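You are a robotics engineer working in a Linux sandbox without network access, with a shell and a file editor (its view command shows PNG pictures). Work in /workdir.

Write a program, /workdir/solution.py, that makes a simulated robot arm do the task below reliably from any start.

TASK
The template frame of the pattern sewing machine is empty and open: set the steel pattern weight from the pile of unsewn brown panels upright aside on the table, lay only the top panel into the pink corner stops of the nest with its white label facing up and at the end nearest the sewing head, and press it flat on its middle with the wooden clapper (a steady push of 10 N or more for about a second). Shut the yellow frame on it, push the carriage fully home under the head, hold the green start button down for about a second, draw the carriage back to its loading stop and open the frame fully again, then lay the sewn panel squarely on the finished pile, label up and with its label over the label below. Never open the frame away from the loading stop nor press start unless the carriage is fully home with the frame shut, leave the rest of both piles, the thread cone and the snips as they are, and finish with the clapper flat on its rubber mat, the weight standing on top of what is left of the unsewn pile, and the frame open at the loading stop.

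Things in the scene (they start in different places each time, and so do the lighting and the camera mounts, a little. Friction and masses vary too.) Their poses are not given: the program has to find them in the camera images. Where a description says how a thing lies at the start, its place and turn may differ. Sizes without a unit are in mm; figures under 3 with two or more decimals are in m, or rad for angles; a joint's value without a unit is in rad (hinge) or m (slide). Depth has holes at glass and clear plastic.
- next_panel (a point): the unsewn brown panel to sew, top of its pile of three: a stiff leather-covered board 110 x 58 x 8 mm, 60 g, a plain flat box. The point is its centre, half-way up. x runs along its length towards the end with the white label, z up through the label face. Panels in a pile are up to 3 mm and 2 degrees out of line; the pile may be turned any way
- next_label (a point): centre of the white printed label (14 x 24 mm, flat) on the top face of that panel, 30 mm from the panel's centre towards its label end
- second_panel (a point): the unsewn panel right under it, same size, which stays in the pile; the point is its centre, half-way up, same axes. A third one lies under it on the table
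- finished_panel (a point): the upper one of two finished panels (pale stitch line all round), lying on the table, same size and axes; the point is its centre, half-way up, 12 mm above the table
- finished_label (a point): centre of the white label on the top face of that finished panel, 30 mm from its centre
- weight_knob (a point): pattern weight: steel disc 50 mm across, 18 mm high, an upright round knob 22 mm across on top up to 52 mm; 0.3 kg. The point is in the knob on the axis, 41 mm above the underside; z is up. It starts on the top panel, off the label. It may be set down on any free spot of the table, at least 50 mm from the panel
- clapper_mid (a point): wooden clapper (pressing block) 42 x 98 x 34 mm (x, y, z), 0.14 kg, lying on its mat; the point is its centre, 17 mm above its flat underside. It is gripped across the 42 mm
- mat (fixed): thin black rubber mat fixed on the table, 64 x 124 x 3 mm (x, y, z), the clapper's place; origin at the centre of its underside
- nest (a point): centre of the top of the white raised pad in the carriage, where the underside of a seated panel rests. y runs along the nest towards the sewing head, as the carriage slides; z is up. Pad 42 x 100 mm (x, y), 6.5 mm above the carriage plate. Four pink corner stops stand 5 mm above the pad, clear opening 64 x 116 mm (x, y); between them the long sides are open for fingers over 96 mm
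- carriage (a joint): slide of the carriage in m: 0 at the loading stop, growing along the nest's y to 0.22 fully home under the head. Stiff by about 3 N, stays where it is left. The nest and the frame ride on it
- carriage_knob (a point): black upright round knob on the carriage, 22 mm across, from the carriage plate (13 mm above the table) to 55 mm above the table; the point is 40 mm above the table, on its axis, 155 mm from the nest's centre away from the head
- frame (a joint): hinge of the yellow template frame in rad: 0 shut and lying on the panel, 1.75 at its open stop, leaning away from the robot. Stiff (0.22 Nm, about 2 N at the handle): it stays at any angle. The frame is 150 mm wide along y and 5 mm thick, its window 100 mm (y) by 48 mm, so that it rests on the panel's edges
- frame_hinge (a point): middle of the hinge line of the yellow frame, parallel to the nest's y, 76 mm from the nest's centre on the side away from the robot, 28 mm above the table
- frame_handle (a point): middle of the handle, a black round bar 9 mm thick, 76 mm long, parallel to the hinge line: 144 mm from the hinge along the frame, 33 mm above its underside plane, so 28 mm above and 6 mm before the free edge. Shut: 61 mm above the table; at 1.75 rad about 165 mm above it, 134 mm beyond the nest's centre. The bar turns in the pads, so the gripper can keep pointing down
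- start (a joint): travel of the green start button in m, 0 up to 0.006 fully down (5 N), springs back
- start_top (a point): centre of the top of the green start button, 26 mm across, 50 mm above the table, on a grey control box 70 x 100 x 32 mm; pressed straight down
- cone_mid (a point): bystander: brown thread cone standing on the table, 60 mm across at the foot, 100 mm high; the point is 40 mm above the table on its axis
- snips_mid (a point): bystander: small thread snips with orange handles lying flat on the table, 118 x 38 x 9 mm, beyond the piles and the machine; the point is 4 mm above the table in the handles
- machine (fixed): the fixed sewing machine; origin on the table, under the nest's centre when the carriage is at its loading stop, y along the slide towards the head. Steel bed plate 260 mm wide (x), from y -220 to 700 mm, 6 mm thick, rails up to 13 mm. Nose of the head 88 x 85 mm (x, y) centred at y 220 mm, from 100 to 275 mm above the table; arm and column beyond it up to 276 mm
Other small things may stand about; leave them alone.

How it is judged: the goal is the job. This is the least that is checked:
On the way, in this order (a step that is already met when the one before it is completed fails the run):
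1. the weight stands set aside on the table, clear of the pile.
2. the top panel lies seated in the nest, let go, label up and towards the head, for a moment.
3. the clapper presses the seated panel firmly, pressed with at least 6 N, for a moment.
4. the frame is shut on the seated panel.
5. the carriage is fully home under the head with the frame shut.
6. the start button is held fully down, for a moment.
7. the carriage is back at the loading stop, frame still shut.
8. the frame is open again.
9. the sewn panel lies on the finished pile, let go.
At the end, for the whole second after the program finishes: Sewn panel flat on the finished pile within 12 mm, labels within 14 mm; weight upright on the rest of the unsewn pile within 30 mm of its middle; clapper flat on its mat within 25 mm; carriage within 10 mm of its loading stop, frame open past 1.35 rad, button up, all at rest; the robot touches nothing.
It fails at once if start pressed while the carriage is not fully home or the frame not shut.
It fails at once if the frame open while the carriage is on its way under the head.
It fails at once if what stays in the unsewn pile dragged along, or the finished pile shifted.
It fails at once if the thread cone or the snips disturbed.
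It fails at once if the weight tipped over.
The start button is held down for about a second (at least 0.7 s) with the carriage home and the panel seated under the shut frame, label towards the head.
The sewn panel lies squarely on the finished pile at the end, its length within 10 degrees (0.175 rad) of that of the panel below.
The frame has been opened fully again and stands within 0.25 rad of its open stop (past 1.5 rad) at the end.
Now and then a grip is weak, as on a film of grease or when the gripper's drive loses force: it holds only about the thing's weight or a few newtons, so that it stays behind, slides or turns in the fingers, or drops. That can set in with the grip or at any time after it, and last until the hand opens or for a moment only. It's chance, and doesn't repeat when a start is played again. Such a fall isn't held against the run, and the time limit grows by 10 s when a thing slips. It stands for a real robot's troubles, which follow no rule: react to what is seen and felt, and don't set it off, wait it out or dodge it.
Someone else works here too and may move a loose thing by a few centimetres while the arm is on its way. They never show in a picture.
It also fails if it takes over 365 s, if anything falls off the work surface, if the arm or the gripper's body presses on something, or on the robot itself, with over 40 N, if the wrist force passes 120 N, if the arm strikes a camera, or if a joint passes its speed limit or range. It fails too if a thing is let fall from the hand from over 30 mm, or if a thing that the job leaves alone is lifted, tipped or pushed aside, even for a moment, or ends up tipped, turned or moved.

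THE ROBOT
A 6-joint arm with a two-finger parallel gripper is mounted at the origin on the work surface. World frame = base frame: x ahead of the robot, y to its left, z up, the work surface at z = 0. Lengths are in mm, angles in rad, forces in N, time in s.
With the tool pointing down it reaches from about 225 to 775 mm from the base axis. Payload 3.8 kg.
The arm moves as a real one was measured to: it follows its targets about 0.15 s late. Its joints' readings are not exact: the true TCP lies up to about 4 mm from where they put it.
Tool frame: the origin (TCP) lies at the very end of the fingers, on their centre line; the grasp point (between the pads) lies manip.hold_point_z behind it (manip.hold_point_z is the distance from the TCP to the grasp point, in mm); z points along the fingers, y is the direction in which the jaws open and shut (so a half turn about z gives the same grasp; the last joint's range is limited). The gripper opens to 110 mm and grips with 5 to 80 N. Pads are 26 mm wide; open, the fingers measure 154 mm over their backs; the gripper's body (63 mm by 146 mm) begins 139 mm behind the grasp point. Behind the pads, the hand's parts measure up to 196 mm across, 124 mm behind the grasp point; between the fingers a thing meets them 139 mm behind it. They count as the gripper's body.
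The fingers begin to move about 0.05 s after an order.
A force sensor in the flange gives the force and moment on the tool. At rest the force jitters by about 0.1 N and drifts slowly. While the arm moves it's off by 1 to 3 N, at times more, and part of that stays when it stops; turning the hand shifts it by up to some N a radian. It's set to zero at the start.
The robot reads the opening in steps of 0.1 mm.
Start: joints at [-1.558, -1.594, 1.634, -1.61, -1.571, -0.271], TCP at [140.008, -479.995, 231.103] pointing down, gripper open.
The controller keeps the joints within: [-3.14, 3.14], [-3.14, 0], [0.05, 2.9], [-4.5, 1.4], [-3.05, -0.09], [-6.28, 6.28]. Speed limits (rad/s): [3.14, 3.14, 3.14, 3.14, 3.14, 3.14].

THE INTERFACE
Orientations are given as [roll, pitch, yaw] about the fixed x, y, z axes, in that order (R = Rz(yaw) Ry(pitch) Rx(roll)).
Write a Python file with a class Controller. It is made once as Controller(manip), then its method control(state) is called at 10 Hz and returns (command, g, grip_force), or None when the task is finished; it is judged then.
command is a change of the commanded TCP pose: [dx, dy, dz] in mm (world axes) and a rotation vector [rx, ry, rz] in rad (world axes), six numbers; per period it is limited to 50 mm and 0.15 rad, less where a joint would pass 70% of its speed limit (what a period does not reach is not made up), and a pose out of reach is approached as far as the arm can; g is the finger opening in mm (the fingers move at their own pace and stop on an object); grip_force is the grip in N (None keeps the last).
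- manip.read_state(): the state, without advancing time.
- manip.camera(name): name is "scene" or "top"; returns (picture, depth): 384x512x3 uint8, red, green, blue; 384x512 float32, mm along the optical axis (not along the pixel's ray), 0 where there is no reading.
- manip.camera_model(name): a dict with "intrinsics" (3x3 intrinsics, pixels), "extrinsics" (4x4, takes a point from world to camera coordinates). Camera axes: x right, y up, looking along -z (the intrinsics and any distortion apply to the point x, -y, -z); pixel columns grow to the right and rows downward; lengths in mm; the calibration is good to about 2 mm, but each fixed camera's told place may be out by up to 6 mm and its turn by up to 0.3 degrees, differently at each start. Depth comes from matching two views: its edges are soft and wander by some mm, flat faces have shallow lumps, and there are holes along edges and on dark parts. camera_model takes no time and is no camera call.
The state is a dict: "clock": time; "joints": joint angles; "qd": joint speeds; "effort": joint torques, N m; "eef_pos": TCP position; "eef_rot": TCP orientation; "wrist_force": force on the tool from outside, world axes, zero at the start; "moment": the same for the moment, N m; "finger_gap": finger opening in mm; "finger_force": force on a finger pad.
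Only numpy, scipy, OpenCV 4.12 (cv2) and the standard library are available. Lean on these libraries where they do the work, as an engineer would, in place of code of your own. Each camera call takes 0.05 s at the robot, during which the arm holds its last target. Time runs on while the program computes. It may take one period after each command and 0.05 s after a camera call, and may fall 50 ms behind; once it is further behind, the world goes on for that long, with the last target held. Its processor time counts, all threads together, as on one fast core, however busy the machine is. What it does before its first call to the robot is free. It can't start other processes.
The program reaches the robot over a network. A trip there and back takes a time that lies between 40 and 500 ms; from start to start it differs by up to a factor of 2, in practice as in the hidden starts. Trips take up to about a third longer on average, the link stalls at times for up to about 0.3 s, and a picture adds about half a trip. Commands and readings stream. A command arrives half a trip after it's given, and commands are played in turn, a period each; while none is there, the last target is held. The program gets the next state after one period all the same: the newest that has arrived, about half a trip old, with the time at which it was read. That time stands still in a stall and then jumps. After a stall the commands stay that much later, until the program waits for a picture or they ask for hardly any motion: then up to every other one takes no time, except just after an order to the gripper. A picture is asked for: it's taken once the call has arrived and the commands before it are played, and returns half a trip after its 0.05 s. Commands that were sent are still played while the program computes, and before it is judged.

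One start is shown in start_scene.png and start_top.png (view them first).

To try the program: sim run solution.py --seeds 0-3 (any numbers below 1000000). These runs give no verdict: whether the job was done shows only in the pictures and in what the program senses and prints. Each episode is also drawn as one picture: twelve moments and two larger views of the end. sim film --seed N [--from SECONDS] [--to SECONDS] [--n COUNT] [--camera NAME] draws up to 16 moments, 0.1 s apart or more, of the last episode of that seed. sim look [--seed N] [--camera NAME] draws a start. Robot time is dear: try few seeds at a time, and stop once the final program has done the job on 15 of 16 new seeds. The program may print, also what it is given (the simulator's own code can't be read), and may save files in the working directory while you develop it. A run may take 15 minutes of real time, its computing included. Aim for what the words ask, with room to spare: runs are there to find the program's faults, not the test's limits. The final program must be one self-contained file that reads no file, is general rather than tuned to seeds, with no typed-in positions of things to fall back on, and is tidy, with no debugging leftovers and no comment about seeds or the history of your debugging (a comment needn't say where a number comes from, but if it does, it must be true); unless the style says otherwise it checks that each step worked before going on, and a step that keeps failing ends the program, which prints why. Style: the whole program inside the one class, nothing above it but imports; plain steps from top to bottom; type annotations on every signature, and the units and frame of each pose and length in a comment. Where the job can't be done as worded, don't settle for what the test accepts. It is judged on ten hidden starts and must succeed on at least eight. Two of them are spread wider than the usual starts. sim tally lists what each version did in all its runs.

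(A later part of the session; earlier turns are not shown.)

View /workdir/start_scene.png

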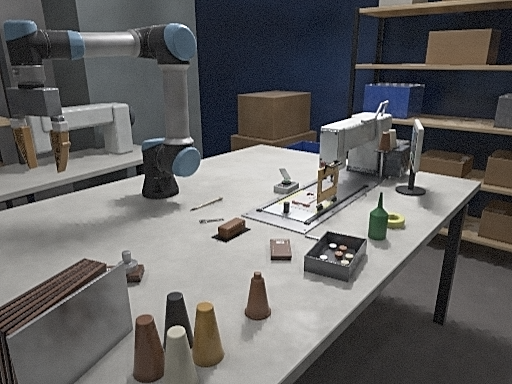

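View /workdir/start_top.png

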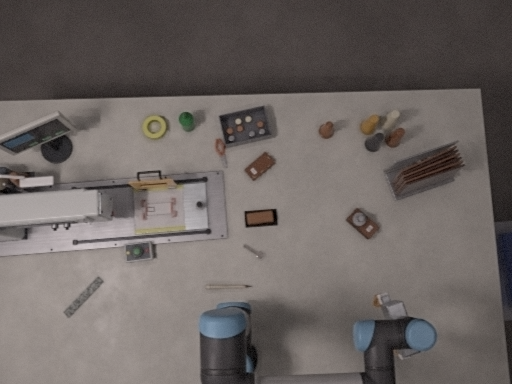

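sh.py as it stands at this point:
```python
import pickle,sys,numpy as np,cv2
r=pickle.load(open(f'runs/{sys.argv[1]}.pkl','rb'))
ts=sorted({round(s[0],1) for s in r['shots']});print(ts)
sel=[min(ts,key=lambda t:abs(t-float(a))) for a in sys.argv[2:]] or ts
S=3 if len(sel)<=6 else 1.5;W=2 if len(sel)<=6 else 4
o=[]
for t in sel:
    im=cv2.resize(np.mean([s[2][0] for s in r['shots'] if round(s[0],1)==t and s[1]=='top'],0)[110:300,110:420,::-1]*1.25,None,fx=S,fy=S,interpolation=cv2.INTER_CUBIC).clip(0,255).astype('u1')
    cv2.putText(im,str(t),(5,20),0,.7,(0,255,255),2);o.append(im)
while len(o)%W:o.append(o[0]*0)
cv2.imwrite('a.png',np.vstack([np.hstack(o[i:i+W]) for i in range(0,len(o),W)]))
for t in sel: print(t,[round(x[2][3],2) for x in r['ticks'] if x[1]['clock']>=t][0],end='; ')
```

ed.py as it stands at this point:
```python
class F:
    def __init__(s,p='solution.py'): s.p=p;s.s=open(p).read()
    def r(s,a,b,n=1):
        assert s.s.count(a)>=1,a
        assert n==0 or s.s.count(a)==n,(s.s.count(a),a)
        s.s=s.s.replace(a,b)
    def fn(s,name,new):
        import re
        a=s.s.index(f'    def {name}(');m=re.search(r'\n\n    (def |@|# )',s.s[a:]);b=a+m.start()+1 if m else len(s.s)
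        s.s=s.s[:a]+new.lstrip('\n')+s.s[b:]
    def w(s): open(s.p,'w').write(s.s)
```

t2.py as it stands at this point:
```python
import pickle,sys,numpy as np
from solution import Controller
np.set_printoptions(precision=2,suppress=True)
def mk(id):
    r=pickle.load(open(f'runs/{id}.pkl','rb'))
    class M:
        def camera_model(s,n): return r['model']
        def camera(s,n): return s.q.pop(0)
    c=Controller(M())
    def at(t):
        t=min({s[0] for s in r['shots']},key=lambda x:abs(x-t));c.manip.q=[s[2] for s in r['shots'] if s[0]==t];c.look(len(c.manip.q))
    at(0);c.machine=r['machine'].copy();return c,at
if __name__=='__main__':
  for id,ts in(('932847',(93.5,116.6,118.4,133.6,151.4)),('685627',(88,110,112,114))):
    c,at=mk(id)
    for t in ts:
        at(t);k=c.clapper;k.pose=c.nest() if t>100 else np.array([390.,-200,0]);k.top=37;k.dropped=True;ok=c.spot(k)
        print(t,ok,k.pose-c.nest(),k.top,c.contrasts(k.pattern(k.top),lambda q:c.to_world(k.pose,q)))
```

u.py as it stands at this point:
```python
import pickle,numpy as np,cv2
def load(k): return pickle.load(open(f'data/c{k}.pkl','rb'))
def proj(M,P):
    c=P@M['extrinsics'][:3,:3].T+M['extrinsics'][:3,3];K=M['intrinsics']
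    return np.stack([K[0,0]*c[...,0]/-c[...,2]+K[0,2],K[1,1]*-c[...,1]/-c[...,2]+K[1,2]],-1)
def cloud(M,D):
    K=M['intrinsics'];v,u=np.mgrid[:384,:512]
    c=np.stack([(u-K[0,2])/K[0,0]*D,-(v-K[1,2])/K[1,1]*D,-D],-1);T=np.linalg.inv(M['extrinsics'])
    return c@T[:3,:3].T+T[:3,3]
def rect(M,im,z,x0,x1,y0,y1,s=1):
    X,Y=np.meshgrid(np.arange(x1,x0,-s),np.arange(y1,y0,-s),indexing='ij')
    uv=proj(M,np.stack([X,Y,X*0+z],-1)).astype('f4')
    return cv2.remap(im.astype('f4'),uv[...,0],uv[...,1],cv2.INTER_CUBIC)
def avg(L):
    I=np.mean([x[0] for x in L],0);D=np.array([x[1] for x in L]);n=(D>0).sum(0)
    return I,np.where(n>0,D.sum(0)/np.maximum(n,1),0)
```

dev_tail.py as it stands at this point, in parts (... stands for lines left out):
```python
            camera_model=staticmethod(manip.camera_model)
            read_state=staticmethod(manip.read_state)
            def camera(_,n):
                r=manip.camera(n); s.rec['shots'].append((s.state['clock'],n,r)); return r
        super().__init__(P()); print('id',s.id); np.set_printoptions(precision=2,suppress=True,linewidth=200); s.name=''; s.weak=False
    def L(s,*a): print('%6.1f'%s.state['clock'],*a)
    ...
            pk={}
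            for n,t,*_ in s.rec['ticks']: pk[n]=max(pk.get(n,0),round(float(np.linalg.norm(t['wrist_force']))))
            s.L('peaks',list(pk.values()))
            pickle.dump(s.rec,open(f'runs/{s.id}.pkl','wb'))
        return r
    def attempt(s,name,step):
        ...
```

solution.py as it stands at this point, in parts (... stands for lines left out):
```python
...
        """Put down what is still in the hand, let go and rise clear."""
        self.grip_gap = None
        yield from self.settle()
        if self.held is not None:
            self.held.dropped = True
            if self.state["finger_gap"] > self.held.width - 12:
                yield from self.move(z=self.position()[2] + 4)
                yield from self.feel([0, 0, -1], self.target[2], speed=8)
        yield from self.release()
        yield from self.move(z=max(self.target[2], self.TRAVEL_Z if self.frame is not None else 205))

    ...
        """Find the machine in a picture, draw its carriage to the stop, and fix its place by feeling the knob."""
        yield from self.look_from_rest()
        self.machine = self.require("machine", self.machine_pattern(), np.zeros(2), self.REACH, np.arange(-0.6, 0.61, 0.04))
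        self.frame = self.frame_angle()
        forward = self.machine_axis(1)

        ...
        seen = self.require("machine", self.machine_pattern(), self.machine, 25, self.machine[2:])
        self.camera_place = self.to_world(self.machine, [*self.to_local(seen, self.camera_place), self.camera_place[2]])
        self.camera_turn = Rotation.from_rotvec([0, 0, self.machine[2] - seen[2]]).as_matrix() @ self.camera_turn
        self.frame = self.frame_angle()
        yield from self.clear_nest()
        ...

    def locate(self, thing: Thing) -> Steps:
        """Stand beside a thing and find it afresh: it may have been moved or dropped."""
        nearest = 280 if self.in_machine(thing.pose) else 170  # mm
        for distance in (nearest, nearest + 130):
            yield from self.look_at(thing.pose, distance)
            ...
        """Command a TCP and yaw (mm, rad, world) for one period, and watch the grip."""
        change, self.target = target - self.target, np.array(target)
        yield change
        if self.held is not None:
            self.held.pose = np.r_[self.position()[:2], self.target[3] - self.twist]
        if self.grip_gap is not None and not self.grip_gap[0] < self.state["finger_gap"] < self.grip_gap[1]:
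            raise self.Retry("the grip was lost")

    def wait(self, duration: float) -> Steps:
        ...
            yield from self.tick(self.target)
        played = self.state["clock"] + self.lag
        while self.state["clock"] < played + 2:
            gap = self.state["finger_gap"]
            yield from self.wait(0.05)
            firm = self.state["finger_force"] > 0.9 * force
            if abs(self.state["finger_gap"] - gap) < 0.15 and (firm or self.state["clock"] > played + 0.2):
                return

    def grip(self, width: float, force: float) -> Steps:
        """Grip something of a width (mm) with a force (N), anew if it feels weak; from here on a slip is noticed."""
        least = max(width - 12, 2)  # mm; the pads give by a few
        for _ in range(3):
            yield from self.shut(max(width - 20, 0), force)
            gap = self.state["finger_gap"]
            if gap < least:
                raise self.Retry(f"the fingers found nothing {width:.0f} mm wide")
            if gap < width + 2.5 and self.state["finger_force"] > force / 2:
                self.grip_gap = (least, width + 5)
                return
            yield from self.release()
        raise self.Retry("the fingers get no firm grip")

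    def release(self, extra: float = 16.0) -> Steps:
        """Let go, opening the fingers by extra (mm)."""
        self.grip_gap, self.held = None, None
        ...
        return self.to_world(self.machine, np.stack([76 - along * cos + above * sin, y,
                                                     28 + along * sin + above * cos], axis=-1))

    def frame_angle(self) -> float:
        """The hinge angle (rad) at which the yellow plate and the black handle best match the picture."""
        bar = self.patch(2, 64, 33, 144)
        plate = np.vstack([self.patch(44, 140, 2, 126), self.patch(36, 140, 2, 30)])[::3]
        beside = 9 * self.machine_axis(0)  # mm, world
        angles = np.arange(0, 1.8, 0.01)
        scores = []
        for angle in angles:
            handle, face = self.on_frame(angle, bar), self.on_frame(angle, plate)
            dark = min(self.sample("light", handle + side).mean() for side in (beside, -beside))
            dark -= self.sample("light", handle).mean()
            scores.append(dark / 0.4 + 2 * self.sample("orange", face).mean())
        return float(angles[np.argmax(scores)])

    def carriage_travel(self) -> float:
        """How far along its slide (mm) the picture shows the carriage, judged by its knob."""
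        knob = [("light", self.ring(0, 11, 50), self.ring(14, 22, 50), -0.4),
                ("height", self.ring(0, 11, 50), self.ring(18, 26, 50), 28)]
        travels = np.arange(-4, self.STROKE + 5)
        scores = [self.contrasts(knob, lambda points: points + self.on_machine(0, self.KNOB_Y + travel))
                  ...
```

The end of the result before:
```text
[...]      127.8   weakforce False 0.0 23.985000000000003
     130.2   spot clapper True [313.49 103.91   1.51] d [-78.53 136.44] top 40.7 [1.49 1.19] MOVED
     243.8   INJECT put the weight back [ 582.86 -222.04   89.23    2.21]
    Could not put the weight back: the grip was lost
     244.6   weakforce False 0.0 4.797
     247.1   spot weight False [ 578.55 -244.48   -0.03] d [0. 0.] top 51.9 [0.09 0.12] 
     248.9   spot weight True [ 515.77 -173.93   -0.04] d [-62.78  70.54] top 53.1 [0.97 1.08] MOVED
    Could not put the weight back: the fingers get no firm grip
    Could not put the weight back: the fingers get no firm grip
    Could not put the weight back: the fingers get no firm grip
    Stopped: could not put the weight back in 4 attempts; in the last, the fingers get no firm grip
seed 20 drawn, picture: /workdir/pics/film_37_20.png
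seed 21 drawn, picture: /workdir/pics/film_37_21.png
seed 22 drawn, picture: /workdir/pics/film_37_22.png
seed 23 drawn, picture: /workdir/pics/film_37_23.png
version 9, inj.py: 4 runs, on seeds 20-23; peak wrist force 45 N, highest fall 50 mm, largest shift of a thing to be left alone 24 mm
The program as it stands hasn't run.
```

```bash
cd /workdir; grep -A22 "INJECT open the frame" runs/inj.txt | cut -c1-140; grep -A24 "INJECT put the weight back" runs/inj.txt | cut -c1-140;  grep -A18 "INJECT shut the frame" runs/inj.txt | cut -c1-140; python3 sh.py 710890 189 196 203 71; sim film --seed 23 --from 243 --to 256 --n 8 --camera top
```

View /workdir/a.png

View /workdir/pics/film_37_23.png

```text
     185.0   INJECT open the frame [478.75 278.02 124.89   4.63]
    Could not open the frame: the grip was lost
     186.0   release (no grip) 4.797 19.998976145870984
     189.0   frame 1.33
    Could not open the frame: the fingers found nothing 9 mm wide
     194.0   release (no grip) 0.49200000000000005 0.0
     196.9   frame 1.33
    Could not open the frame: the fingers found nothing 9 mm wide
     201.9   release (no grip) 0.49200000000000005 0.0
     204.9   frame 1.33
    Could not open the frame: the fingers found nothing 9 mm wide
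     209.9   release (no grip) 0.49200000000000005 0.0
    Stopped: could not open the frame in 4 attempts; in the last, the fingers found nothing 9 mm wide
     210.8 peaks [0, 43, 3, 14, 2, 9, 12, 18, 25, 7, 25, 22, 20, 24]
seed 22: ran (276.19 s, 5.78 s of it while the program computed)
  peaks (forces smoothed over 0.04 s; joint_speed as a share of its limit): {'wrist_N': 44.57, 'joint_speed': 0.51}
  printed:
    id 538834
       0.6 == draw the carriage to its loading stop
       0.6   frame 1.62
      11.7   felt [  -0.03 -168.43   34.78] F [ 0.27 30.13  7.3 ]
      17.4   release (no grip) 19.311000000000003 19.99704739660956
      17.8   centred 22 [4.96 0.14 0.56]
     243.8   INJECT put the weight back [ 582.86 -222.04   89.23    2.21]
     244.2   weakforce True 0.0 22.632
    Could not put the weight back: the grip was lost
     244.6   weakforce False 0.0 4.797
     245.2   release (no grip) 1.9680000000000002 0.0
     247.1   spot weight False [ 578.55 -244.48   -0.03] d [0. 0.] top 51.9 [0.09 0.12] 
     248.9   spot weight True [ 515.77 -173.93   -0.04] d [-62.78  70.54] top 53.1 [0.97 1.08] MOVED
     253.7   touch 49.9
     257.6   release (no grip) 40.59 25.364232771098614
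     258.9   release (no grip) 41.574 24.91858315654099
     260.2   release (no grip) 41.574 24.923290223814547
    Could not put the weight back: the fingers get no firm grip
     260.6   release (no grip) 57.195 0.0
     262.9   req unsewn pile d [ 11.32 -11.79  -6.25] [1.04 0.79 1.05]
     264.5   spot weight True [ 520.54 -170.     -0.01] d [4.77 3.93] top 49.9 [0.98 1.05] 
     268.4   touch 49.8
     272.3   release (no grip) 42.312000000000005 25.29457370750606
     273.7   release (no grip) 43.050000000000004 24.831733284518123
     275.1   release (no grip) 43.050000000000004 24.79701155796647
    Could not put the weight back: the fingers get no firm grip
     275.6   release (no grip) 58.917 0.0
     277.8   req unsewn pile d [ 0.03  0.05 -0.46] [1.08 0.77 1.04]
     279.3   spot weight True [ 523.22 -165.3     0.12] d [2.68 4.69] top 49.8 [0.95 1.11] 
     283.1   touch 50.2
     287.0   release (no grip) 42.804 25.19312683492899
     161.1   INJECT shut the frame [459.97 157.42 125.06   1.6 ]
     161.5   weakforce True 0.23097988741938025 9.225000000000001
    Could not shut the frame: the grip was lost
     161.6   weakforce False 0.3726888354867697 23.739000000000004
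     162.3   release (no grip) 6.15 19.995507951825857
     165.3   frame 0.42
     170.4   grip 9 6.2 20.0 dF [ 7.86  1.13 -5.47]
     177.8   touch 63.5
     178.2 == push the carriage home
     182.4   grip 22 19.2 25.0 dF [-0.15 -2.09 -0.14]
     183.7   INJECT push the carriage home [483.4  131.43  33.     0.03]
    Could not push the carriage home: the grip was lost
     185.0   release (no grip) 19.188 24.999709922703914
     193.7   grip 22 19.2 25.0 dF [ 0.2   1.63 -0.17]
     196.8   felt [-0.02 64.6  32.95] F [ -3.77 -19.89   7.28]
     197.9 == press start
     203.8   felt [-165.34  141.26   44.56] F [-10.91  -4.73  32.8 ]
     204.6 == draw the carriage back
     208.7   grip 22 19.2 25.0 dF [ 0.08  0.62 -0.16]
[0.5, 35.3, 38.9, 54.1, 55.5, 71.0, 95.1, 104.0, 133.6, 136.5, 189.0, 196.9, 204.9]
189.0 4.63; 196.9 4.63; 204.9 4.63; 71.0 4.25; picture: /workdir/pics/part_0_23.png
```

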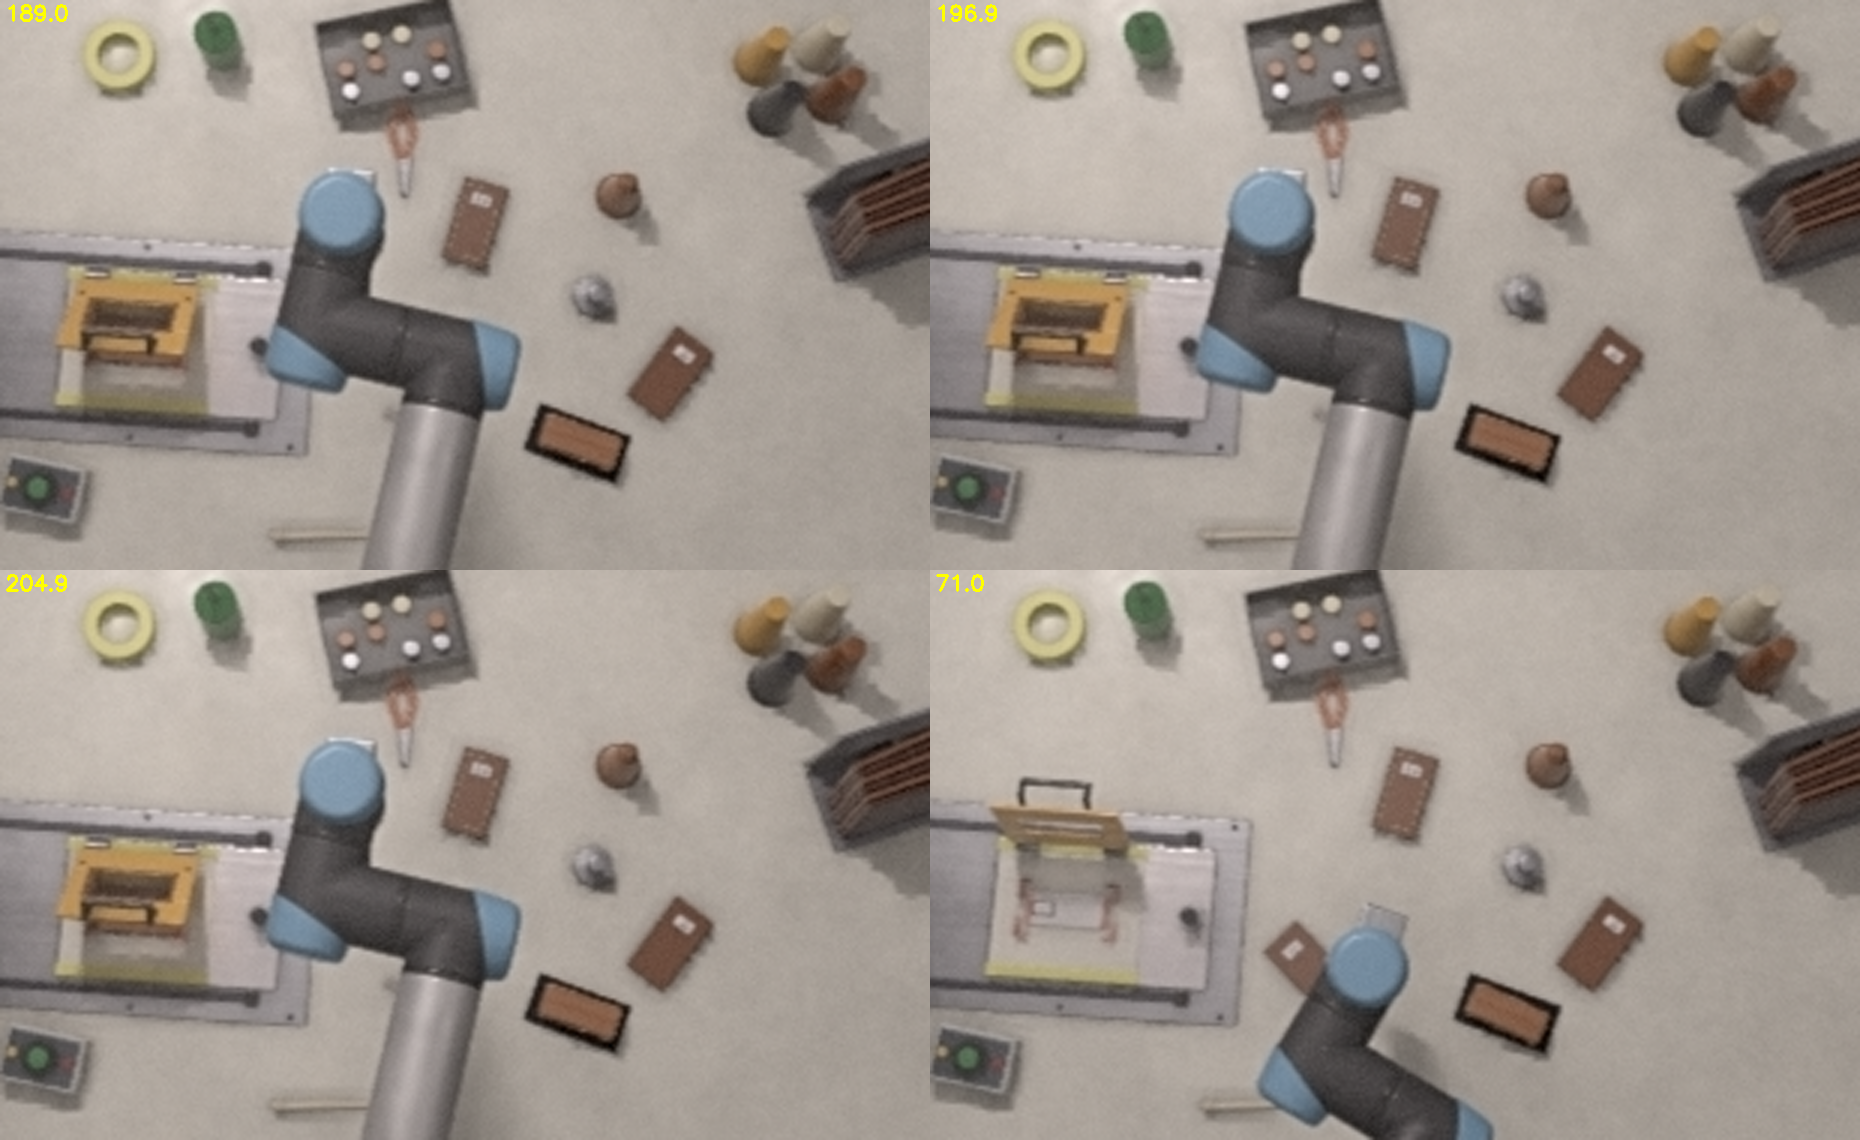

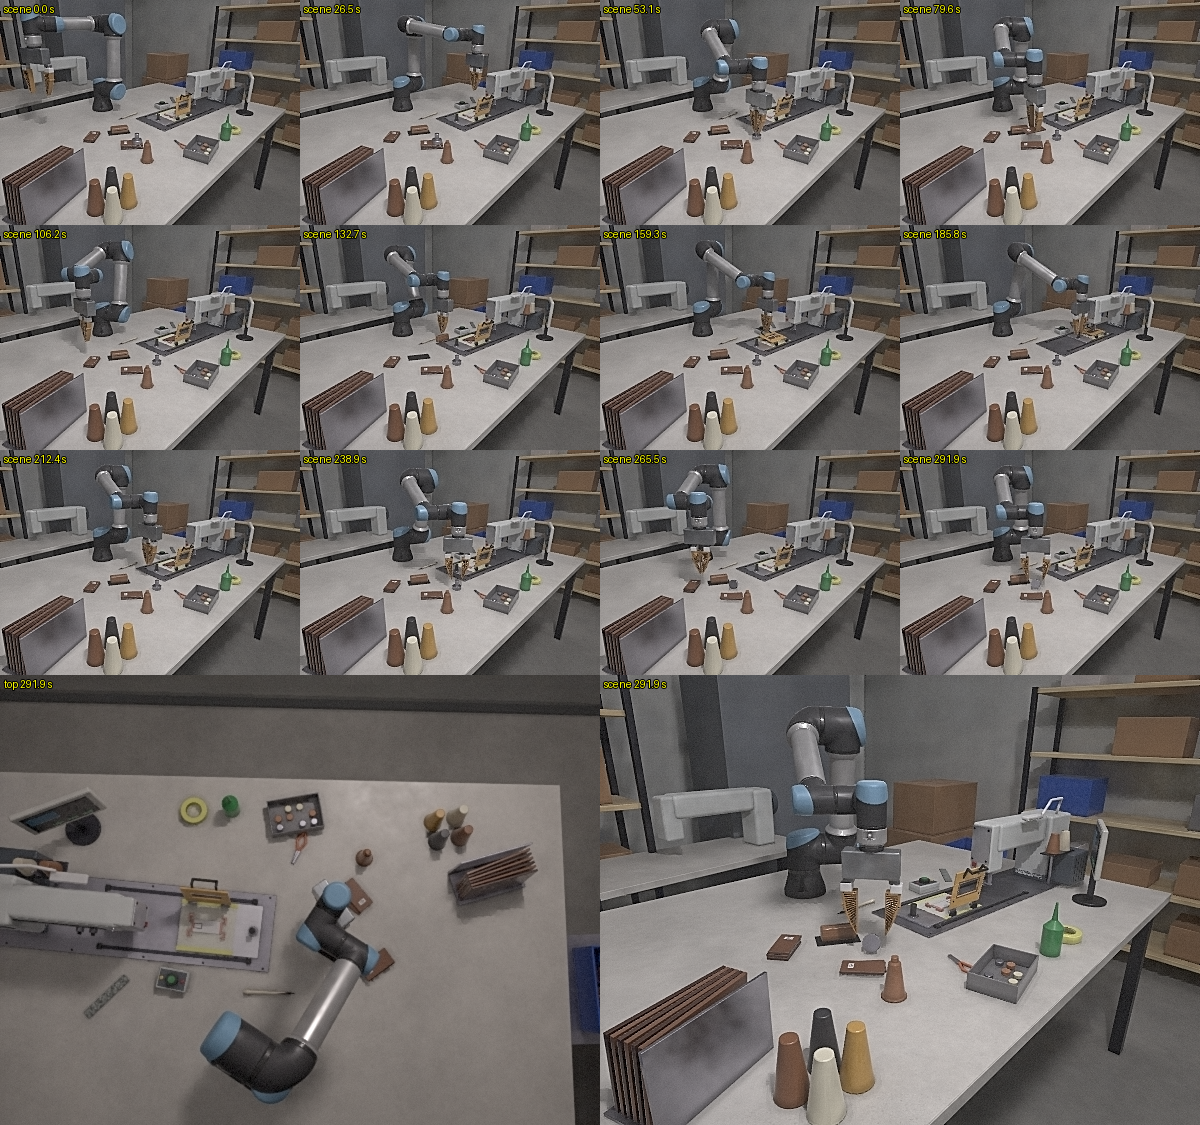

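```bash
cd /workdir; python3 - <<'E'
from ed import F
f=F()
f.fn("frame_angle",'''
    def frame_angle(self) -> float:
        """The hinge angle (rad) at which the yellow plate and the black handle best match the picture."""
        bar = self.patch(2, 64, 33, 144)  # these three: mm, in the frame's own axes
        plate = np.vstack([self.patch(44, 140, 2, 126), self.patch(36, 140, 2, 30)])[::3]
        edge = self.patch(2, 140, 2, 150)
        across = self.machine_axis(0)
        angles = np.arange(0, 1.8, 0.01)
        scores = []
        for angle in angles:
            handle = self.on_frame(angle, bar)
            beside = min(self.sample("light", handle + side * across).mean() for side in (-9, 9))
            dark = (beside - self.sample("light", handle).mean()) / 0.4
            on_plate = self.sample("orange", self.on_frame(angle, plate)).mean()
            past_edge = self.sample("orange", self.on_frame(min(angle, 1.4), edge) - 16 * across).mean()
            scores.append(dark + 2 * (on_plate - past_edge))
        return float(angles[np.argmax(scores)])
''')
f.r('''        if self.held is not None:
            self.held.pose = np.r_[self.position()[:2], self.target[3] - self.twist]
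        if self.grip_gap is not None and not self.grip_gap[0] < self.state["finger_gap"] < self.grip_gap[1]:
            raise self.Retry("the grip was lost")
''','''        gap = self.state["finger_gap"]
        if self.held is not None:
            self.held.pose = np.r_[self.position()[:2], self.target[3] - self.twist]
            if gap < self.held.width - self.GIVE:
                self.held.dropped = True
                name, self.held = self.held.name, None
                if self.grip_gap is not None:
                    raise self.Retry(f"the {name} slipped out of the fingers")
        if self.grip_gap is not None and not self.grip_gap[0] < gap < self.grip_gap[1]:
            raise self.Retry("the grip was lost")
''')
f.r('''            if self.state["finger_gap"] > self.held.width - 12:
                yield from self.move(z=self.position()[2] + 4)
                yield from self.feel([0, 0, -1], self.target[2], speed=8)
''','''            lowest = self.held.height - self.held.depth  # mm, world: the fingertips with the thing on the table
            yield from self.move(z=self.position()[2] + 4)
            yield from self.feel([0, 0, -1], self.target[2] - lowest, speed=8, threshold=3)
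''')
f.r("least = max(width - 12, 2)  # mm; the pads give by a few","least = max(width - self.GIVE, 2)  # mm")
f.r("    STROKE =","    GIVE = 12.0  # mm: fingers shut further than this past a thing's width have lost it\n    STROKE =")
f.r("nearest = 280 if self.in_machine(thing.pose) else 170  # mm","nearest = 290 if thing.dropped or self.in_machine(thing.pose) else 170  # mm")
f.w()
f=F('dev_tail.py')
f.r("(s.state['clock'],n,r)","(s.state['clock'],n,(r[0],r[1].astype('f2')))")
f.r("            pickle.dump(s.rec,open(f'runs/{s.id}.pkl','wb'))","            try: pickle.dump(s.rec,open(f'runs/{s.id}.pkl','wb'))\n            except OSError: pass")
f.w()
E
cat > t3.py <<'E'
import numpy as np,pickle,glob
from t2 import mk,Controller
def run(id,ts):
    c,at=mk(id);at(0);m0=c.machine.copy();out=[]
    ts=ts or [36]
    at(min(ts) if id=='510617' else 36);c.machine=c.find(c.machine_pattern(),m0,25,m0[2:])[0]
    for t in ts: at(t);out.append((t,round(c.frame_angle(),2)))
    print(id,out)
run('710890',[36,133,189,197]);run('538834',[36,165]);run('510617',[31,141,165,186])
from u import load
o=[]
for k in range(18):
    d=load(k)
    class M:
        i=0
        def camera_model(s,n): return d['top_model']
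        def camera(s,n): s.i+=1;return d[n][s.i%4]
    c=Controller(M());c.look(3);c.machine=c.find(c.machine_pattern(),np.array([500.,230]),200,np.arange(-.2,.21,.04))[0];o.append(round(c.frame_angle(),2))
print(o);print([1.65,1.63,1.57,1.63,1.62,1.45,1.55,1.63,1.56,1.52,1.63,1.69,1.64,1.48,1.68,1.49,1.66,1.46])
E
python3 t3.py; sed -n '520,1020p' solution.py
```

```text
710890 [(36, 1.74), (133, 1.74), (189, 0.74), (197, 0.74)]
538834 [(36, 1.74), (165, 0.42)]
510617 [(31, 1.62), (141, 1.62), (165, 0.02), (186, 0.02)]
[1.65, 1.63, 1.57, 1.63, 1.62, 1.45, 1.55, 1.63, 1.56, 1.52, 1.63, 1.69, 1.64, 1.48, 1.68, 1.49, 1.66, 1.46]
[1.65, 1.63, 1.57, 1.63, 1.62, 1.45, 1.55, 1.63, 1.56, 1.52, 1.63, 1.69, 1.64, 1.48, 1.68, 1.49, 1.66, 1.46]
    def put_down(self, surface: float) -> Steps:
        """Set the held thing on a surface (mm, world) and let go.

        In a slippery grip it lands unfelt, so the fingertips stop short of the surface in any case.
        """
        thing = self.held
        tips = thing.height - thing.depth  # mm above its underside
        zero = self.force()
        yield from self.move(z=min(self.target[2], surface + tips + 5), speed=80)
        lowest = surface + max(tips - 5, 1)  # mm, world
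        contact = yield from self.feel([0, 0, -1], self.target[2] - lowest, speed=4, zero=zero)
        level = surface + tips  # mm, world: opening any lower, a fingertip could drag what lies below
        yield from self.move(z=level if contact is None else max(contact[2], level))
        yield from self.wait(0.2)
        yield from self.release()
        thing.top = surface + thing.height

    def is_at(self, thing: Thing, goal: np.ndarray, distance: float, angle: float = np.pi) -> bool:
        """Whether a thing was last seen within a distance (mm) and an angle (rad) of a pose."""
        period = thing.period or np.pi
        turn = (thing.pose[2] - goal[2] + period / 2) % period - period / 2
        return bool(np.linalg.norm(thing.pose[:2] - goal[:2]) <= distance and abs(turn) <= angle)

    def distance_to_panel(self, panel: np.ndarray, points: np.ndarray) -> np.ndarray:
        """Level distance (mm) of world points from the outline of a panel at a pose."""
        return np.linalg.norm(np.maximum(np.abs(self.to_local(panel, points)) - [55, 29], 0), axis=-1)

    def free_spot(self) -> np.ndarray:
        """A pose for the weight on bare table near its pile, with room around it and out of the arm's ways."""
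        cell = 4.0  # mm
        steps = np.arange(-360, 361, cell)
        grid = np.dstack(np.meshgrid(self.unsewn[0] + steps, self.unsewn[1] + steps, [0.0], indexing="ij"))  # mm, world
        height = self.sample("height", grid, self.first_channels)
        edges = ndimage.gaussian_gradient_magnitude(self.sample("light", grid, self.first_channels), 1.0)
        taken = (np.abs(ndimage.uniform_filter(height, 3)) > 13) | (edges > 0.022)
        taken |= (np.abs(self.to_local(self.machine, grid) - [0, 240]) < [130, 460]).all(axis=2)
        room = ndimage.distance_transform_edt(~taken) * cell  # mm
        radius = np.linalg.norm(grid, axis=2)
        usable = (room > 45) & (radius > 330) & (radius < 700) & (grid[..., 0] > 200)
        usable &= self.to_local(self.machine, grid)[..., 1] < self.GATE[1] - 60
        for pile in (self.unsewn, self.finished, self.mat):
            usable &= self.distance_to_panel(pile, grid) > 95
        cost = np.linalg.norm(grid[..., :2] - self.weight.pose[:2], axis=2) + 4 * np.maximum(85 - room, 0)
        for pile in (self.unsewn, self.finished, self.mat):
            cost += 2 * np.maximum(100 - self.distance_to_leg(grid, pile, self.on_machine(*self.GATE[:2])), 0)
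        candidates = grid[usable][np.argsort(cost[usable])][:600:15]
        if len(candidates) == 0:
            raise self.Retry("there is no free spot for the weight")
        climbs = [max(self.highest_along([self.weight.pose, spot], 37, self.weight), 30) for spot in candidates]
        return candidates[np.argmin(np.sort(cost[usable])[:600:15] + 3 * np.array(climbs))]

    # ------------------------------------------------------------------ finding the way

    def on_machine(self, x: float, y: float) -> np.ndarray:
        """The world point (mm) on the table under x, y (mm, machine frame)."""
        return self.to_world(self.machine, [x, y, 0])

    def machine_axis(self, index: int) -> np.ndarray:
        """The machine's x (0) or y (1) direction in the world."""
        return self.to_world([0, 0, self.machine[2]], np.eye(3)[index])

    def nest(self) -> np.ndarray:
        """The pose of a seated panel, its label towards the head."""
        return self.machine + [0, 0, np.pi / 2]

    def in_machine(self, point: np.ndarray) -> bool:
        """Whether a world point (mm) lies past the gate, near the frame and the head."""
        return bool(self.to_local(self.machine, point)[1] > self.GATE[1] + 10)

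    def route(self, goal: np.ndarray) -> list:
        """Level waypoints (mm, world) from the hand to a goal, through the gate if they lie on its two sides."""
        here = self.target[:2].copy()
        if self.in_machine(here) == self.in_machine(goal):
            return [here, goal[:2]]
        return [here, self.on_machine(*self.GATE[:2])[:2], goal[:2]]

    @staticmethod
    def distance_to_leg(points: np.ndarray, start: np.ndarray, end: np.ndarray) -> np.ndarray:
        """Level distance (mm) of points from the straight way between two others (mm, world)."""
        leg, relative = end[:2] - start[:2], points[..., :2] - start[:2]
        share = np.clip(relative @ leg / max(leg @ leg, 1e-6), 0, 1)
        return np.linalg.norm(relative - share[..., None] * leg, axis=-1)

    def highest_along(self, route: list, margin: float, carried: Optional[Thing] = None) -> float:
        """Height (mm, world) of the highest thing within margin (mm) of a route, the frame and the head aside."""
        points = self.ground[self.ground[..., 2] > 12]  # mm, world
        x, y = self.to_local(self.machine, points).T
        keep = ~((x > -130) & (x < 180) & (y > -100))
        if carried is not None:
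            keep &= np.linalg.norm(points[:, :2] - carried.pose[:2], axis=1) > carried.radius + 10
        points = points[keep]
        distance = np.min([self.distance_to_leg(points, *leg) for leg in zip(route, route[1:])], axis=0)
        least = self.NEST_Z + 5 if any(self.in_machine(point) for point in route) else 12.0
        return float(points[distance < margin, 2].max(initial=least))

    def travel_to(self, goal: np.ndarray, yaw: float) -> Steps:
        """Bring the empty hand over a world point (mm), above everything on the way."""
        route = self.route(goal)
        height = max(self.TRAVEL_Z, self.highest_along(route, 100) + 30)  # mm, world
        if self.target[2] < height:
            yield from self.move(z=height)
        for point in route[1:-1]:
            yield from self.move(point, yaw=None if self.in_machine(route[0]) else yaw)
        yield from self.move(goal, z=height if len(route) == 2 and not self.in_machine(goal) else None, yaw=yaw)

    def look_at(self, point: np.ndarray, distance: float) -> Steps:
        """Take a picture with the hand a distance (mm) to the right of a world point (mm), where it hides none of it."""
        radius = np.clip(np.hypot(*point[:2]) - 20, 380, 560)  # mm
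        bearing = np.arctan2(point[1], point[0]) - distance / radius  # rad, world
        stand = radius * np.array([np.cos(bearing), np.sin(bearing)])  # mm, world
        if np.linalg.norm(stand - self.target[:2]) > 20 or self.target[2] < self.TRAVEL_Z - 10:
            yield from self.travel_to(stand, self.target[3])
            yield from self.wait(0.2)
        self.look()

    def look_from_rest(self) -> Steps:
        """Take a picture with the arm out of the way of everything."""
        if np.linalg.norm(self.rest[:2] - self.target[:2]) > 20:
            yield from self.travel_to(self.rest, self.target[3])
            yield from self.wait(0.2)
        self.look(3)

    def nearest_yaw(self, heading: float, period: float = np.pi) -> float:
        """Of the yaws (rad, world) a period apart from a heading, the nearest that keeps the last joint well in range."""
        yaws = heading + period * np.arange(-8, 9)
        yaws = yaws[np.abs(yaws - np.pi) < 4]
        return float(yaws[np.argmin(np.abs(yaws - self.target[3]))])

    # ------------------------------------------------------------------ moving and feeling

    def position(self) -> np.ndarray:
        """The TCP as last read (mm, world)."""
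        return self.state["eef_pos"] - [0, 0, self.z_error]

    def force(self) -> np.ndarray:
        """The force on the hand (N, world axes), with the sensor's drifting zero."""
        return np.asarray(self.state["wrist_force"])

    def tick(self, target: np.ndarray) -> Steps:
        """Command a TCP and yaw (mm, rad, world) for one period, and watch the grip."""
        change, self.target = target - self.target, np.array(target)
        yield change
        gap = self.state["finger_gap"]
        if self.held is not None:
            self.held.pose = np.r_[self.position()[:2], self.target[3] - self.twist]
            if gap < self.held.width - self.GIVE:
                self.held.dropped = True
                name, self.held = self.held.name, None
                if self.grip_gap is not None:
                    raise self.Retry(f"the {name} slipped out of the fingers")
        if self.grip_gap is not None and not self.grip_gap[0] < gap < self.grip_gap[1]:
            raise self.Retry("the grip was lost")

    def wait(self, duration: float) -> Steps:
        end = self.state["clock"] + duration
        while self.state["clock"] < end:
            yield from self.tick(self.target)

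    @staticmethod
    def ramp(duration: float) -> np.ndarray:
        """Shares of a way, one a period, that start and end gently and take a duration (s)."""
        count = int(duration * 10) + 1
        return (1 - np.cos(np.pi * np.arange(1, count + 1) / count)) / 2

    def move(self, point: Optional[np.ndarray] = None, z: Optional[float] = None, yaw: Optional[float] = None,
             speed: float = 400.0) -> Steps:
        """Go straight over a point (mm, world), to a height (mm) and a yaw (rad), at up to speed (mm/s)."""
        start, goal = self.target.copy(), self.target.copy()
        goal[:2] = goal[:2] if point is None else point[:2]
        goal[2] = goal[2] if z is None else z
        goal[3] = goal[3] if yaw is None else yaw
        length, turn = np.linalg.norm(goal[:3] - start[:3]), abs(goal[3] - start[3])
        for share in self.ramp(max(np.pi / 2 * length / speed, np.sqrt(length / 250), np.pi / 2 * turn / 1.4)):
            yield from self.tick(start + share * (goal - start))

    def settle(self) -> Steps:
        """Wait until the arm has played its commands and stands still."""
        start = self.state["clock"]
        while self.state["clock"] < start + self.lag + 3:
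            before = self.position()
            yield from self.wait(0.05)
            arrived = np.linalg.norm(self.position() - self.target[:3]) < 0.25 and np.abs(self.state["qd"]).max() < 0.02
            still = np.linalg.norm(self.position() - before) < 0.06 and np.abs(self.state["qd"]).max() < 0.02
            if arrived or (still and self.state["clock"] > start + self.lag + 0.2):
                return

    def tare(self) -> Steps:
        """The force sensor's zero (N, world axes) once the arm stands still."""
        yield from self.settle()
        readings = []
        for _ in range(2):
            yield from self.tick(self.target)
            readings.append(self.force())
        return np.mean(readings, axis=0)

    def feel(self, direction: Any, distance: float, speed: float = 5.0, threshold: float = 5.0,
             zero: Optional[np.ndarray] = None) -> Steps:
        """Creep along a world direction, up to a distance (mm) at speed (mm/s), until a force (N) resists.

        Returns the TCP at which the contact began (mm, world), or None if there was none.
        """
        direction = np.asarray(direction, float)
        if zero is None:
            zero = yield from self.tare()
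        while True:
            while distance > 0 and (zero - self.force()) @ direction < threshold:
                step = min(speed / 10, distance)
                distance -= step
                yield from self.tick(self.target + np.r_[direction * step, 0])
            yield from self.settle()
            push = (zero - self.force()) @ direction
            if push >= threshold:
                return self.position() - direction * push / self.PAD_STIFFNESS
            if distance <= 0:
                return None

    def touch(self, start: float, distance: float, pad_force: float = 0.6) -> Steps:
        """The height (mm, world) at which the shut fingers, creeping down from start, feel a force (N) on a pad."""
        yield from self.move(z=start, speed=250)
        end = np.inf
        while self.state["clock"] < end:
            before = self.position()[2]
            if self.target[2] > start - distance:
                yield from self.tick(self.target - [0, 0, 0.6, 0])
            else:
                end = min(end, self.state["clock"] + self.lag + 0.4)
                yield from self.tick(self.target)
            if self.state["finger_force"] > pad_force and self.state["finger_gap"] < 3:
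                height = self.position()[2]
                return float(height + min(self.state["finger_force"] / 7, max(before - height, 0.2)))
        raise self.Retry("nothing was felt under the fingers")

    def hold(self, zero: np.ndarray, least: float, duration: float) -> Steps:
        """Whether the hand keeps pushing down with at least a force (N) for a duration (s)."""
        end = self.state["clock"] + duration
        while self.state["clock"] < end:
            if (self.force() - zero)[2] < least:
                return False
            yield from self.tick(self.target)
        return True

    def lower_around(self, top: float, depth: float) -> Steps:
        """Lower the open fingers past a top (mm, world) by a depth (mm), stopping if one lands on something."""
        yield from self.move(z=top + 5, speed=250)
        if (yield from self.feel([0, 0, -1], depth + 5, speed=17, threshold=7, zero=self.force())) is not None:
            raise self.Retry("a finger landed on something")

    def open_to(self, opening: float) -> Steps:
        """Open the fingers to an opening (mm)."""
        self.opening = opening
        end = self.state["clock"] + self.lag + 2
        while self.state["finger_gap"] < opening - 3:
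            if self.state["clock"] > end:
                raise self.Retry("the fingers do not open")
            yield from self.tick(self.target)

    def shut(self, opening: float, force: float) -> Steps:
        """Shut the fingers gently towards an opening (mm) with a force (N), until they stand still."""
        self.grip_force = force
        while self.opening > opening:
            self.opening = max(self.opening - 7, opening)
            yield from self.tick(self.target)
        played = self.state["clock"] + self.lag
        while self.state["clock"] < played + 2:
            gap = self.state["finger_gap"]
            yield from self.wait(0.05)
            firm = self.state["finger_force"] > 0.9 * force
            if abs(self.state["finger_gap"] - gap) < 0.15 and (firm or self.state["clock"] > played + 0.2):
                return

    def grip(self, width: float, force: float) -> Steps:
        """Grip something of a width (mm) with a force (N), anew if it feels weak; from here on a slip is noticed."""
        least = max(width - self.GIVE, 2)  # mm
        for _ in range(3):
            yield from self.shut(max(width - 20, 0), force)
            gap = self.state["finger_gap"]
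            if gap < least:
                raise self.Retry(f"the fingers found nothing {width:.0f} mm wide")
            if gap < width + 2.5 and self.state["finger_force"] > force / 2:
                self.grip_gap = (least, width + 5)
                return
            yield from self.release()
        raise self.Retry("the fingers get no firm grip")

    def release(self, extra: float = 16.0) -> Steps:
        """Let go, opening the fingers by extra (mm)."""
        self.grip_gap, self.held = None, None
        yield from self.open_to(min(self.state["finger_gap"] + extra, 105))

    # ------------------------------------------------------------------ seeing

    def look(self, count: int = 2) -> None:
        """Average some top pictures into the channels that the patterns are matched in."""
        shots = [self.manip.camera("top") for _ in range(count)]
        picture = np.mean([shot[0] for shot in shots], axis=0)
        depths = np.array([shot[1] for shot in shots])
        readings = (depths > 0).sum(axis=0)
        depth = depths.sum(axis=0) / np.maximum(readings, 1)
        nearest = ndimage.distance_transform_edt(readings == 0, return_distances=False, return_indices=True)
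        depth = depth[tuple(nearest)]
        rows, columns = np.indices(depth.shape)
        pixels = np.dstack([columns, rows, np.ones_like(rows)])
        rays = pixels @ np.linalg.inv(self.lens).T * [1, -1, -1] * depth[..., None]  # mm, camera frame
        if self.ground is None:
            self.level_camera(rays.reshape(-1, 3))
        cloud = rays @ self.camera_turn.T + self.camera_place  # mm, world
        height = cloud[..., 2]
        table = np.median(picture[np.abs(height) < 8], axis=0)
        red, green, blue = np.moveaxis(picture / table, 2, 0)
        channels = {
            "light": np.minimum((red + green + blue) / 3, 1.3),
            "brown": np.clip(red - green, 0, 0.16) * (height < 80),
            "orange": np.clip(np.minimum((green - blue) / 0.25, (red - green) / 0.12), 0, 1),
            "yellow": np.clip(green - blue, 0, 0.4),
            "green": np.clip(green - np.maximum(red, blue), 0, 0.3),
            "height": height,
        }
        self.channels = {name: image.astype(np.float32) for name, image in channels.items()}
        arm_above = 110  # mm, world
        if self.ground is None:
            self.ground, self.first_channels, arm_above = np.zeros_like(cloud), self.channels, 200
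        in_view = ~ndimage.binary_dilation(height > arm_above, iterations=4)
        self.ground[in_view] = cloud[in_view]

    def level_camera(self, rays: np.ndarray) -> None:
        """Correct the camera's tilt and height so that the table lies at z = 0. rays: mm, camera frame."""
        points = rays[::5] @ self.camera_turn.T + self.camera_place  # mm, world
        terms = np.c_[points[:, :2], np.ones(len(points))]
        plane = np.zeros(3)
        for band in (25, 12, 8, 6, 6):  # mm
            on_table = np.abs(terms @ plane - points[:, 2]) < band
            plane = np.linalg.lstsq(terms[on_table], points[on_table, 2], rcond=None)[0]
        self.camera_turn = Rotation.from_rotvec([-plane[1], plane[0], 0]).as_matrix() @ self.camera_turn
        self.camera_place[2] -= plane @ [*self.camera_place[:2], 1]

    def sample(self, channel: str, points: np.ndarray, channels: Optional[dict] = None) -> np.ndarray:
        """A channel's values, in the last picture or another, where the camera sees these points (mm, world)."""
        seen = (points - self.camera_place) @ self.camera_turn * [1, -1, -1] @ self.lens.T
        pixels = np.atleast_2d(seen[..., 0] / seen[..., 2]), np.atleast_2d(seen[..., 1] / seen[..., 2])
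        values = cv2.remap((channels or self.channels)[channel], *np.float32(pixels), cv2.INTER_CUBIC,
                           borderMode=cv2.BORDER_REPLICATE)
        return values.reshape(points.shape[:-1])

    @staticmethod
    def to_world(pose: np.ndarray, points: Any) -> np.ndarray:
        """Points (mm) in the frame of a pose, as points in the world."""
        cos, sin = np.cos(pose[2]), np.sin(pose[2])
        return np.asarray(points, float) @ [[cos, sin, 0], [-sin, cos, 0], [0, 0, 1]] + [pose[0], pose[1], 0]

    @staticmethod
    def to_local(pose: np.ndarray, points: np.ndarray) -> np.ndarray:
        """The x and y of world points (mm) in the frame of a pose."""
        cos, sin = np.cos(pose[2]), np.sin(pose[2])
        return (points[..., :2] - pose[:2]) @ [[cos, -sin], [sin, cos]]

    @staticmethod
    def patch(size_x: float, size_y: float, z: float, x: float = 0, y: float = 0, rim: float = np.inf) -> np.ndarray:
        """Points 2 mm apart on a level rectangle centred at x, y, or on its rim only (mm, the thing's frame)."""
        u, v = np.meshgrid(np.arange(1, size_x, 2) - size_x / 2, np.arange(1, size_y, 2) - size_y / 2)
        keep = (np.abs(u) > size_x / 2 - rim) | (np.abs(v) > size_y / 2 - rim)
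        return np.c_[u[keep] + x, v[keep] + y, np.full(keep.sum(), z)]

    def ring(self, inner: float, outer: float, z: float, y: float = 0) -> np.ndarray:
        """Points on a level ring between two radii, centred at 0, y (mm, the thing's frame)."""
        points = self.patch(2 * outer, 2 * outer, z)
        radius = np.hypot(points[:, 0], points[:, 1])
        return points[(radius >= inner) & (radius <= outer)] + [0, y, 0]

    # A pattern is a list of contrasts: (channel, points on a part, points around it, usual difference).

    def panel_pattern(self, top: float) -> list:
        """A panel, x towards its label; top: height of its upper face, mm."""
        return [("brown", self.patch(106, 54, top, rim=10), self.patch(134, 82, top, rim=8), 0.08),
                ("light", self.patch(110, 58, top - 4, rim=4), self.patch(118, 66, top - 4, rim=4), -0.16),
                ("light", self.patch(14, 24, top, x=30), self.patch(26, 36, top, x=30, rim=6), 0.35)]

    def clapper_pattern(self, top: float) -> list:
        """The clapper, x along its length; top: height of its upper face, mm."""
        return [("brown", self.patch(98, 42, top - 3), self.patch(138, 82, top - 3, rim=14), 0.08),
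                ("height", self.patch(98, 42, top - 3, rim=8), self.patch(114, 58, top - 3, rim=8), 18)]

    def mat_pattern(self) -> list:
        """The mat, x along its length."""
        return [("light", self.patch(124, 64, 3, rim=4), self.patch(132, 72, 3, rim=4), -0.4)]

    def weight_pattern(self, top: float) -> list:
        """The weight; top: height of the top of its knob, mm."""
        return [("height", self.ring(0, 10, top), self.ring(16, 24, top - 34), 25),
                ("height", self.ring(0, 24, top - 28), self.ring(28, 36, top - 34), 25)]

    def button_pattern(self) -> list:
        """The start button."""
        return [("green", self.ring(0, 13, 50), self.ring(14, 22, 50), 0.1),
                ("height", self.ring(0, 13, 50), self.ring(64, 70, 50), 40)]

    def machine_pattern(self) -> list:
        """The carriage (origin at the nest) and the rails it runs on, which give its direction."""
        def rails(shift: float) -> np.ndarray:
            return np.vstack([self.patch(10, 460, 12, shift - 100, 75), self.patch(10, 60, 12, 100 - shift, -125)])

        def corners(size: float, rim: float) -> np.ndarray:
            return np.vstack([self.patch(size + 10, size, 24, x, y, rim) for x in (-26, 26) for y in (-56, 56)])

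        return [("light", rails(0), np.vstack([rails(-10), rails(10)]), -0.35),
                ("yellow", self.patch(16, 186, 14, -80), self.patch(32, 202, 14, -80, rim=6), 0.15),
                ("brown", corners(16, np.inf), corners(32, 6), 0.04),
                ("light", self.ring(0, 11, 50, self.KNOB_Y), self.ring(14, 22, 50, self.KNOB_Y), -0.4)]

    def contrasts(self, pattern: list, place: Callable[[np.ndarray], np.ndarray]) -> np.ndarray:
        """How well each contrast shows (1 as usual) when `place` takes the pattern's points to the world."""
        return np.array([(self.sample(channel, place(part)).mean() - self.sample(channel, place(around)).mean()) / usual
                         for channel, part, around, usual in pattern])

    def find(self, pattern: list, centre: np.ndarray, radius: float, turns: np.ndarray,
             avoid: tuple = ()) -> tuple[np.ndarray, float]:
        """Best pose of a pattern within radius (mm) of centre (mm, world), and its weakest contrast.

        turns: headings to try, rad. avoid: poses of other things that it must not be taken for.
        """
        cell = 3.0  # mm
        half = int(max(np.hypot(*term[2][:, :2].T).max() for term in pattern) / cell) + 2
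        steps = np.arange(-int(radius / cell) - half, int(radius / cell) + half + 1) * cell
        grid = np.dstack(np.meshgrid(centre[0] + steps, centre[1] + steps, indexing="ij"))  # mm, world
        views = [self.sample(channel, np.dstack([grid, np.full(grid.shape[:2], part[0, 2])])) / usual
                 for channel, part, _, usual in pattern]
        spots = grid[half:-half, half:-half]
        allowed = np.linalg.norm(spots - centre[:2], axis=2) <= radius
        for other in avoid:
            allowed &= np.linalg.norm(spots - other[:2], axis=2) > 50
        edges = (np.arange(-half, half + 2) - 0.5) * cell
        best, pose = -np.inf, np.zeros(3)
        for turn in turns:
            responses = []
            for view, (_, part, around, _) in zip(views, pattern):
                masks = [np.histogram2d(*self.to_world([0, 0, turn], points)[:, :2].T, edges)[0] / len(points)
                         for points in (part, around)]
                responses.append(cv2.matchTemplate(view, np.float32(masks[0] - masks[1]), cv2.TM_CCORR))
            score = np.where(allowed, np.min(responses, axis=0) + np.minimum(responses, 1).mean(axis=0), -np.inf)
            if score.max() > best:
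                best, pose = score.max(), np.r_[spots[np.unravel_index(score.argmax(), score.shape)], turn]

        def shown(trial: np.ndarray) -> np.ndarray:
            return self.contrasts(pattern, lambda points: self.to_world(trial, points))

        simplex = np.vstack([pose, pose + np.diag([2, 2, 0.04])])
        pose = optimize.minimize(lambda trial: -shown(trial).sum(), pose, method="Nelder-Mead",
                                 options={"initial_simplex": simplex, "maxfev": 90}).x
        return pose, float(shown(pose).min())

    def require(self, name: str, pattern: list, centre: np.ndarray, radius: float, turns: np.ndarray,
                avoid: tuple = (), least: float = SEEN) -> np.ndarray:
        """The pose that `find` gives, if every contrast shows at least this well."""
        pose, contrast = self.find(pattern, centre, radius, turns, avoid)
        if contrast < least:
            raise self.Retry(f"the {name} is not to be seen")
        return pose

    @staticmethod
    def turns(period: float) -> np.ndarray:
        """The headings (rad) to try for a thing that looks the same after a period (rad; 0 if round)."""
        return np.arange(0, max(period, 0.1), 0.13)

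    def on_frame(self, angle: float, points: Any) -> np.ndarray:
        """World points (mm) of [along the frame from its hinge, machine y, above its underside] at a hinge angle (rad)."""
        along, y, above = np.moveaxis(np.asarray(points, float), -1, 0)
        cos, sin = np.cos(angle), np.sin(angle)
        return self.to_world(self.machine, np.stack([76 - along * cos + above * sin, y,
                                                     28 + along * sin + above * cos], axis=-1))

    def frame_angle(self) -> float:
        """The hinge angle (rad) at which the yellow plate and the black handle best match the picture."""
        bar = self.patch(2, 64, 33, 144)  # these three: mm, in the frame's own axes
        plate = np.vstack([self.patch(44, 140, 2, 126), self.patch(36, 140, 2, 30)])[::3]
        edge = self.patch(2, 140, 2, 150)
        across = self.machine_axis(0)
        angles = np.arange(0, 1.8, 0.01)
        scores = []
        for angle in angles:
            handle = self.on_frame(angle, bar)
            beside = min(self.sample("light", handle + side * across).mean() for side in (-9, 9))
            dark = (beside - self.sample("light", handle).mean()) / 0.4
            on_plate = self.sample("orange", self.on_frame(angle, plate)).mean()
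            past_edge = self.sample("orange", self.on_frame(min(angle, 1.4), edge) - 16 * across).mean()
            scores.append(dark + 2 * (on_plate - past_edge))
        return float(angles[np.argmax(scores)])

    def carriage_travel(self) -> float:
        """How far along its slide (mm) the picture shows the carriage, judged by its knob."""
        knob = [("light", self.ring(0, 11, 50), self.ring(14, 22, 50), -0.4),
                ("height", self.ring(0, 11, 50), self.ring(18, 26, 50), 28)]
        travels = np.arange(-4, self.STROKE + 5)
        scores = [self.contrasts(knob, lambda points: points + self.on_machine(0, self.KNOB_Y + travel))
                  for travel in travels]
        best = int(np.argmax(np.sum(scores, axis=1)))
        if scores[best].min() < self.SEEN:
            raise self.Retry("the carriage knob is not to be seen")
        return float(travels[best])
```

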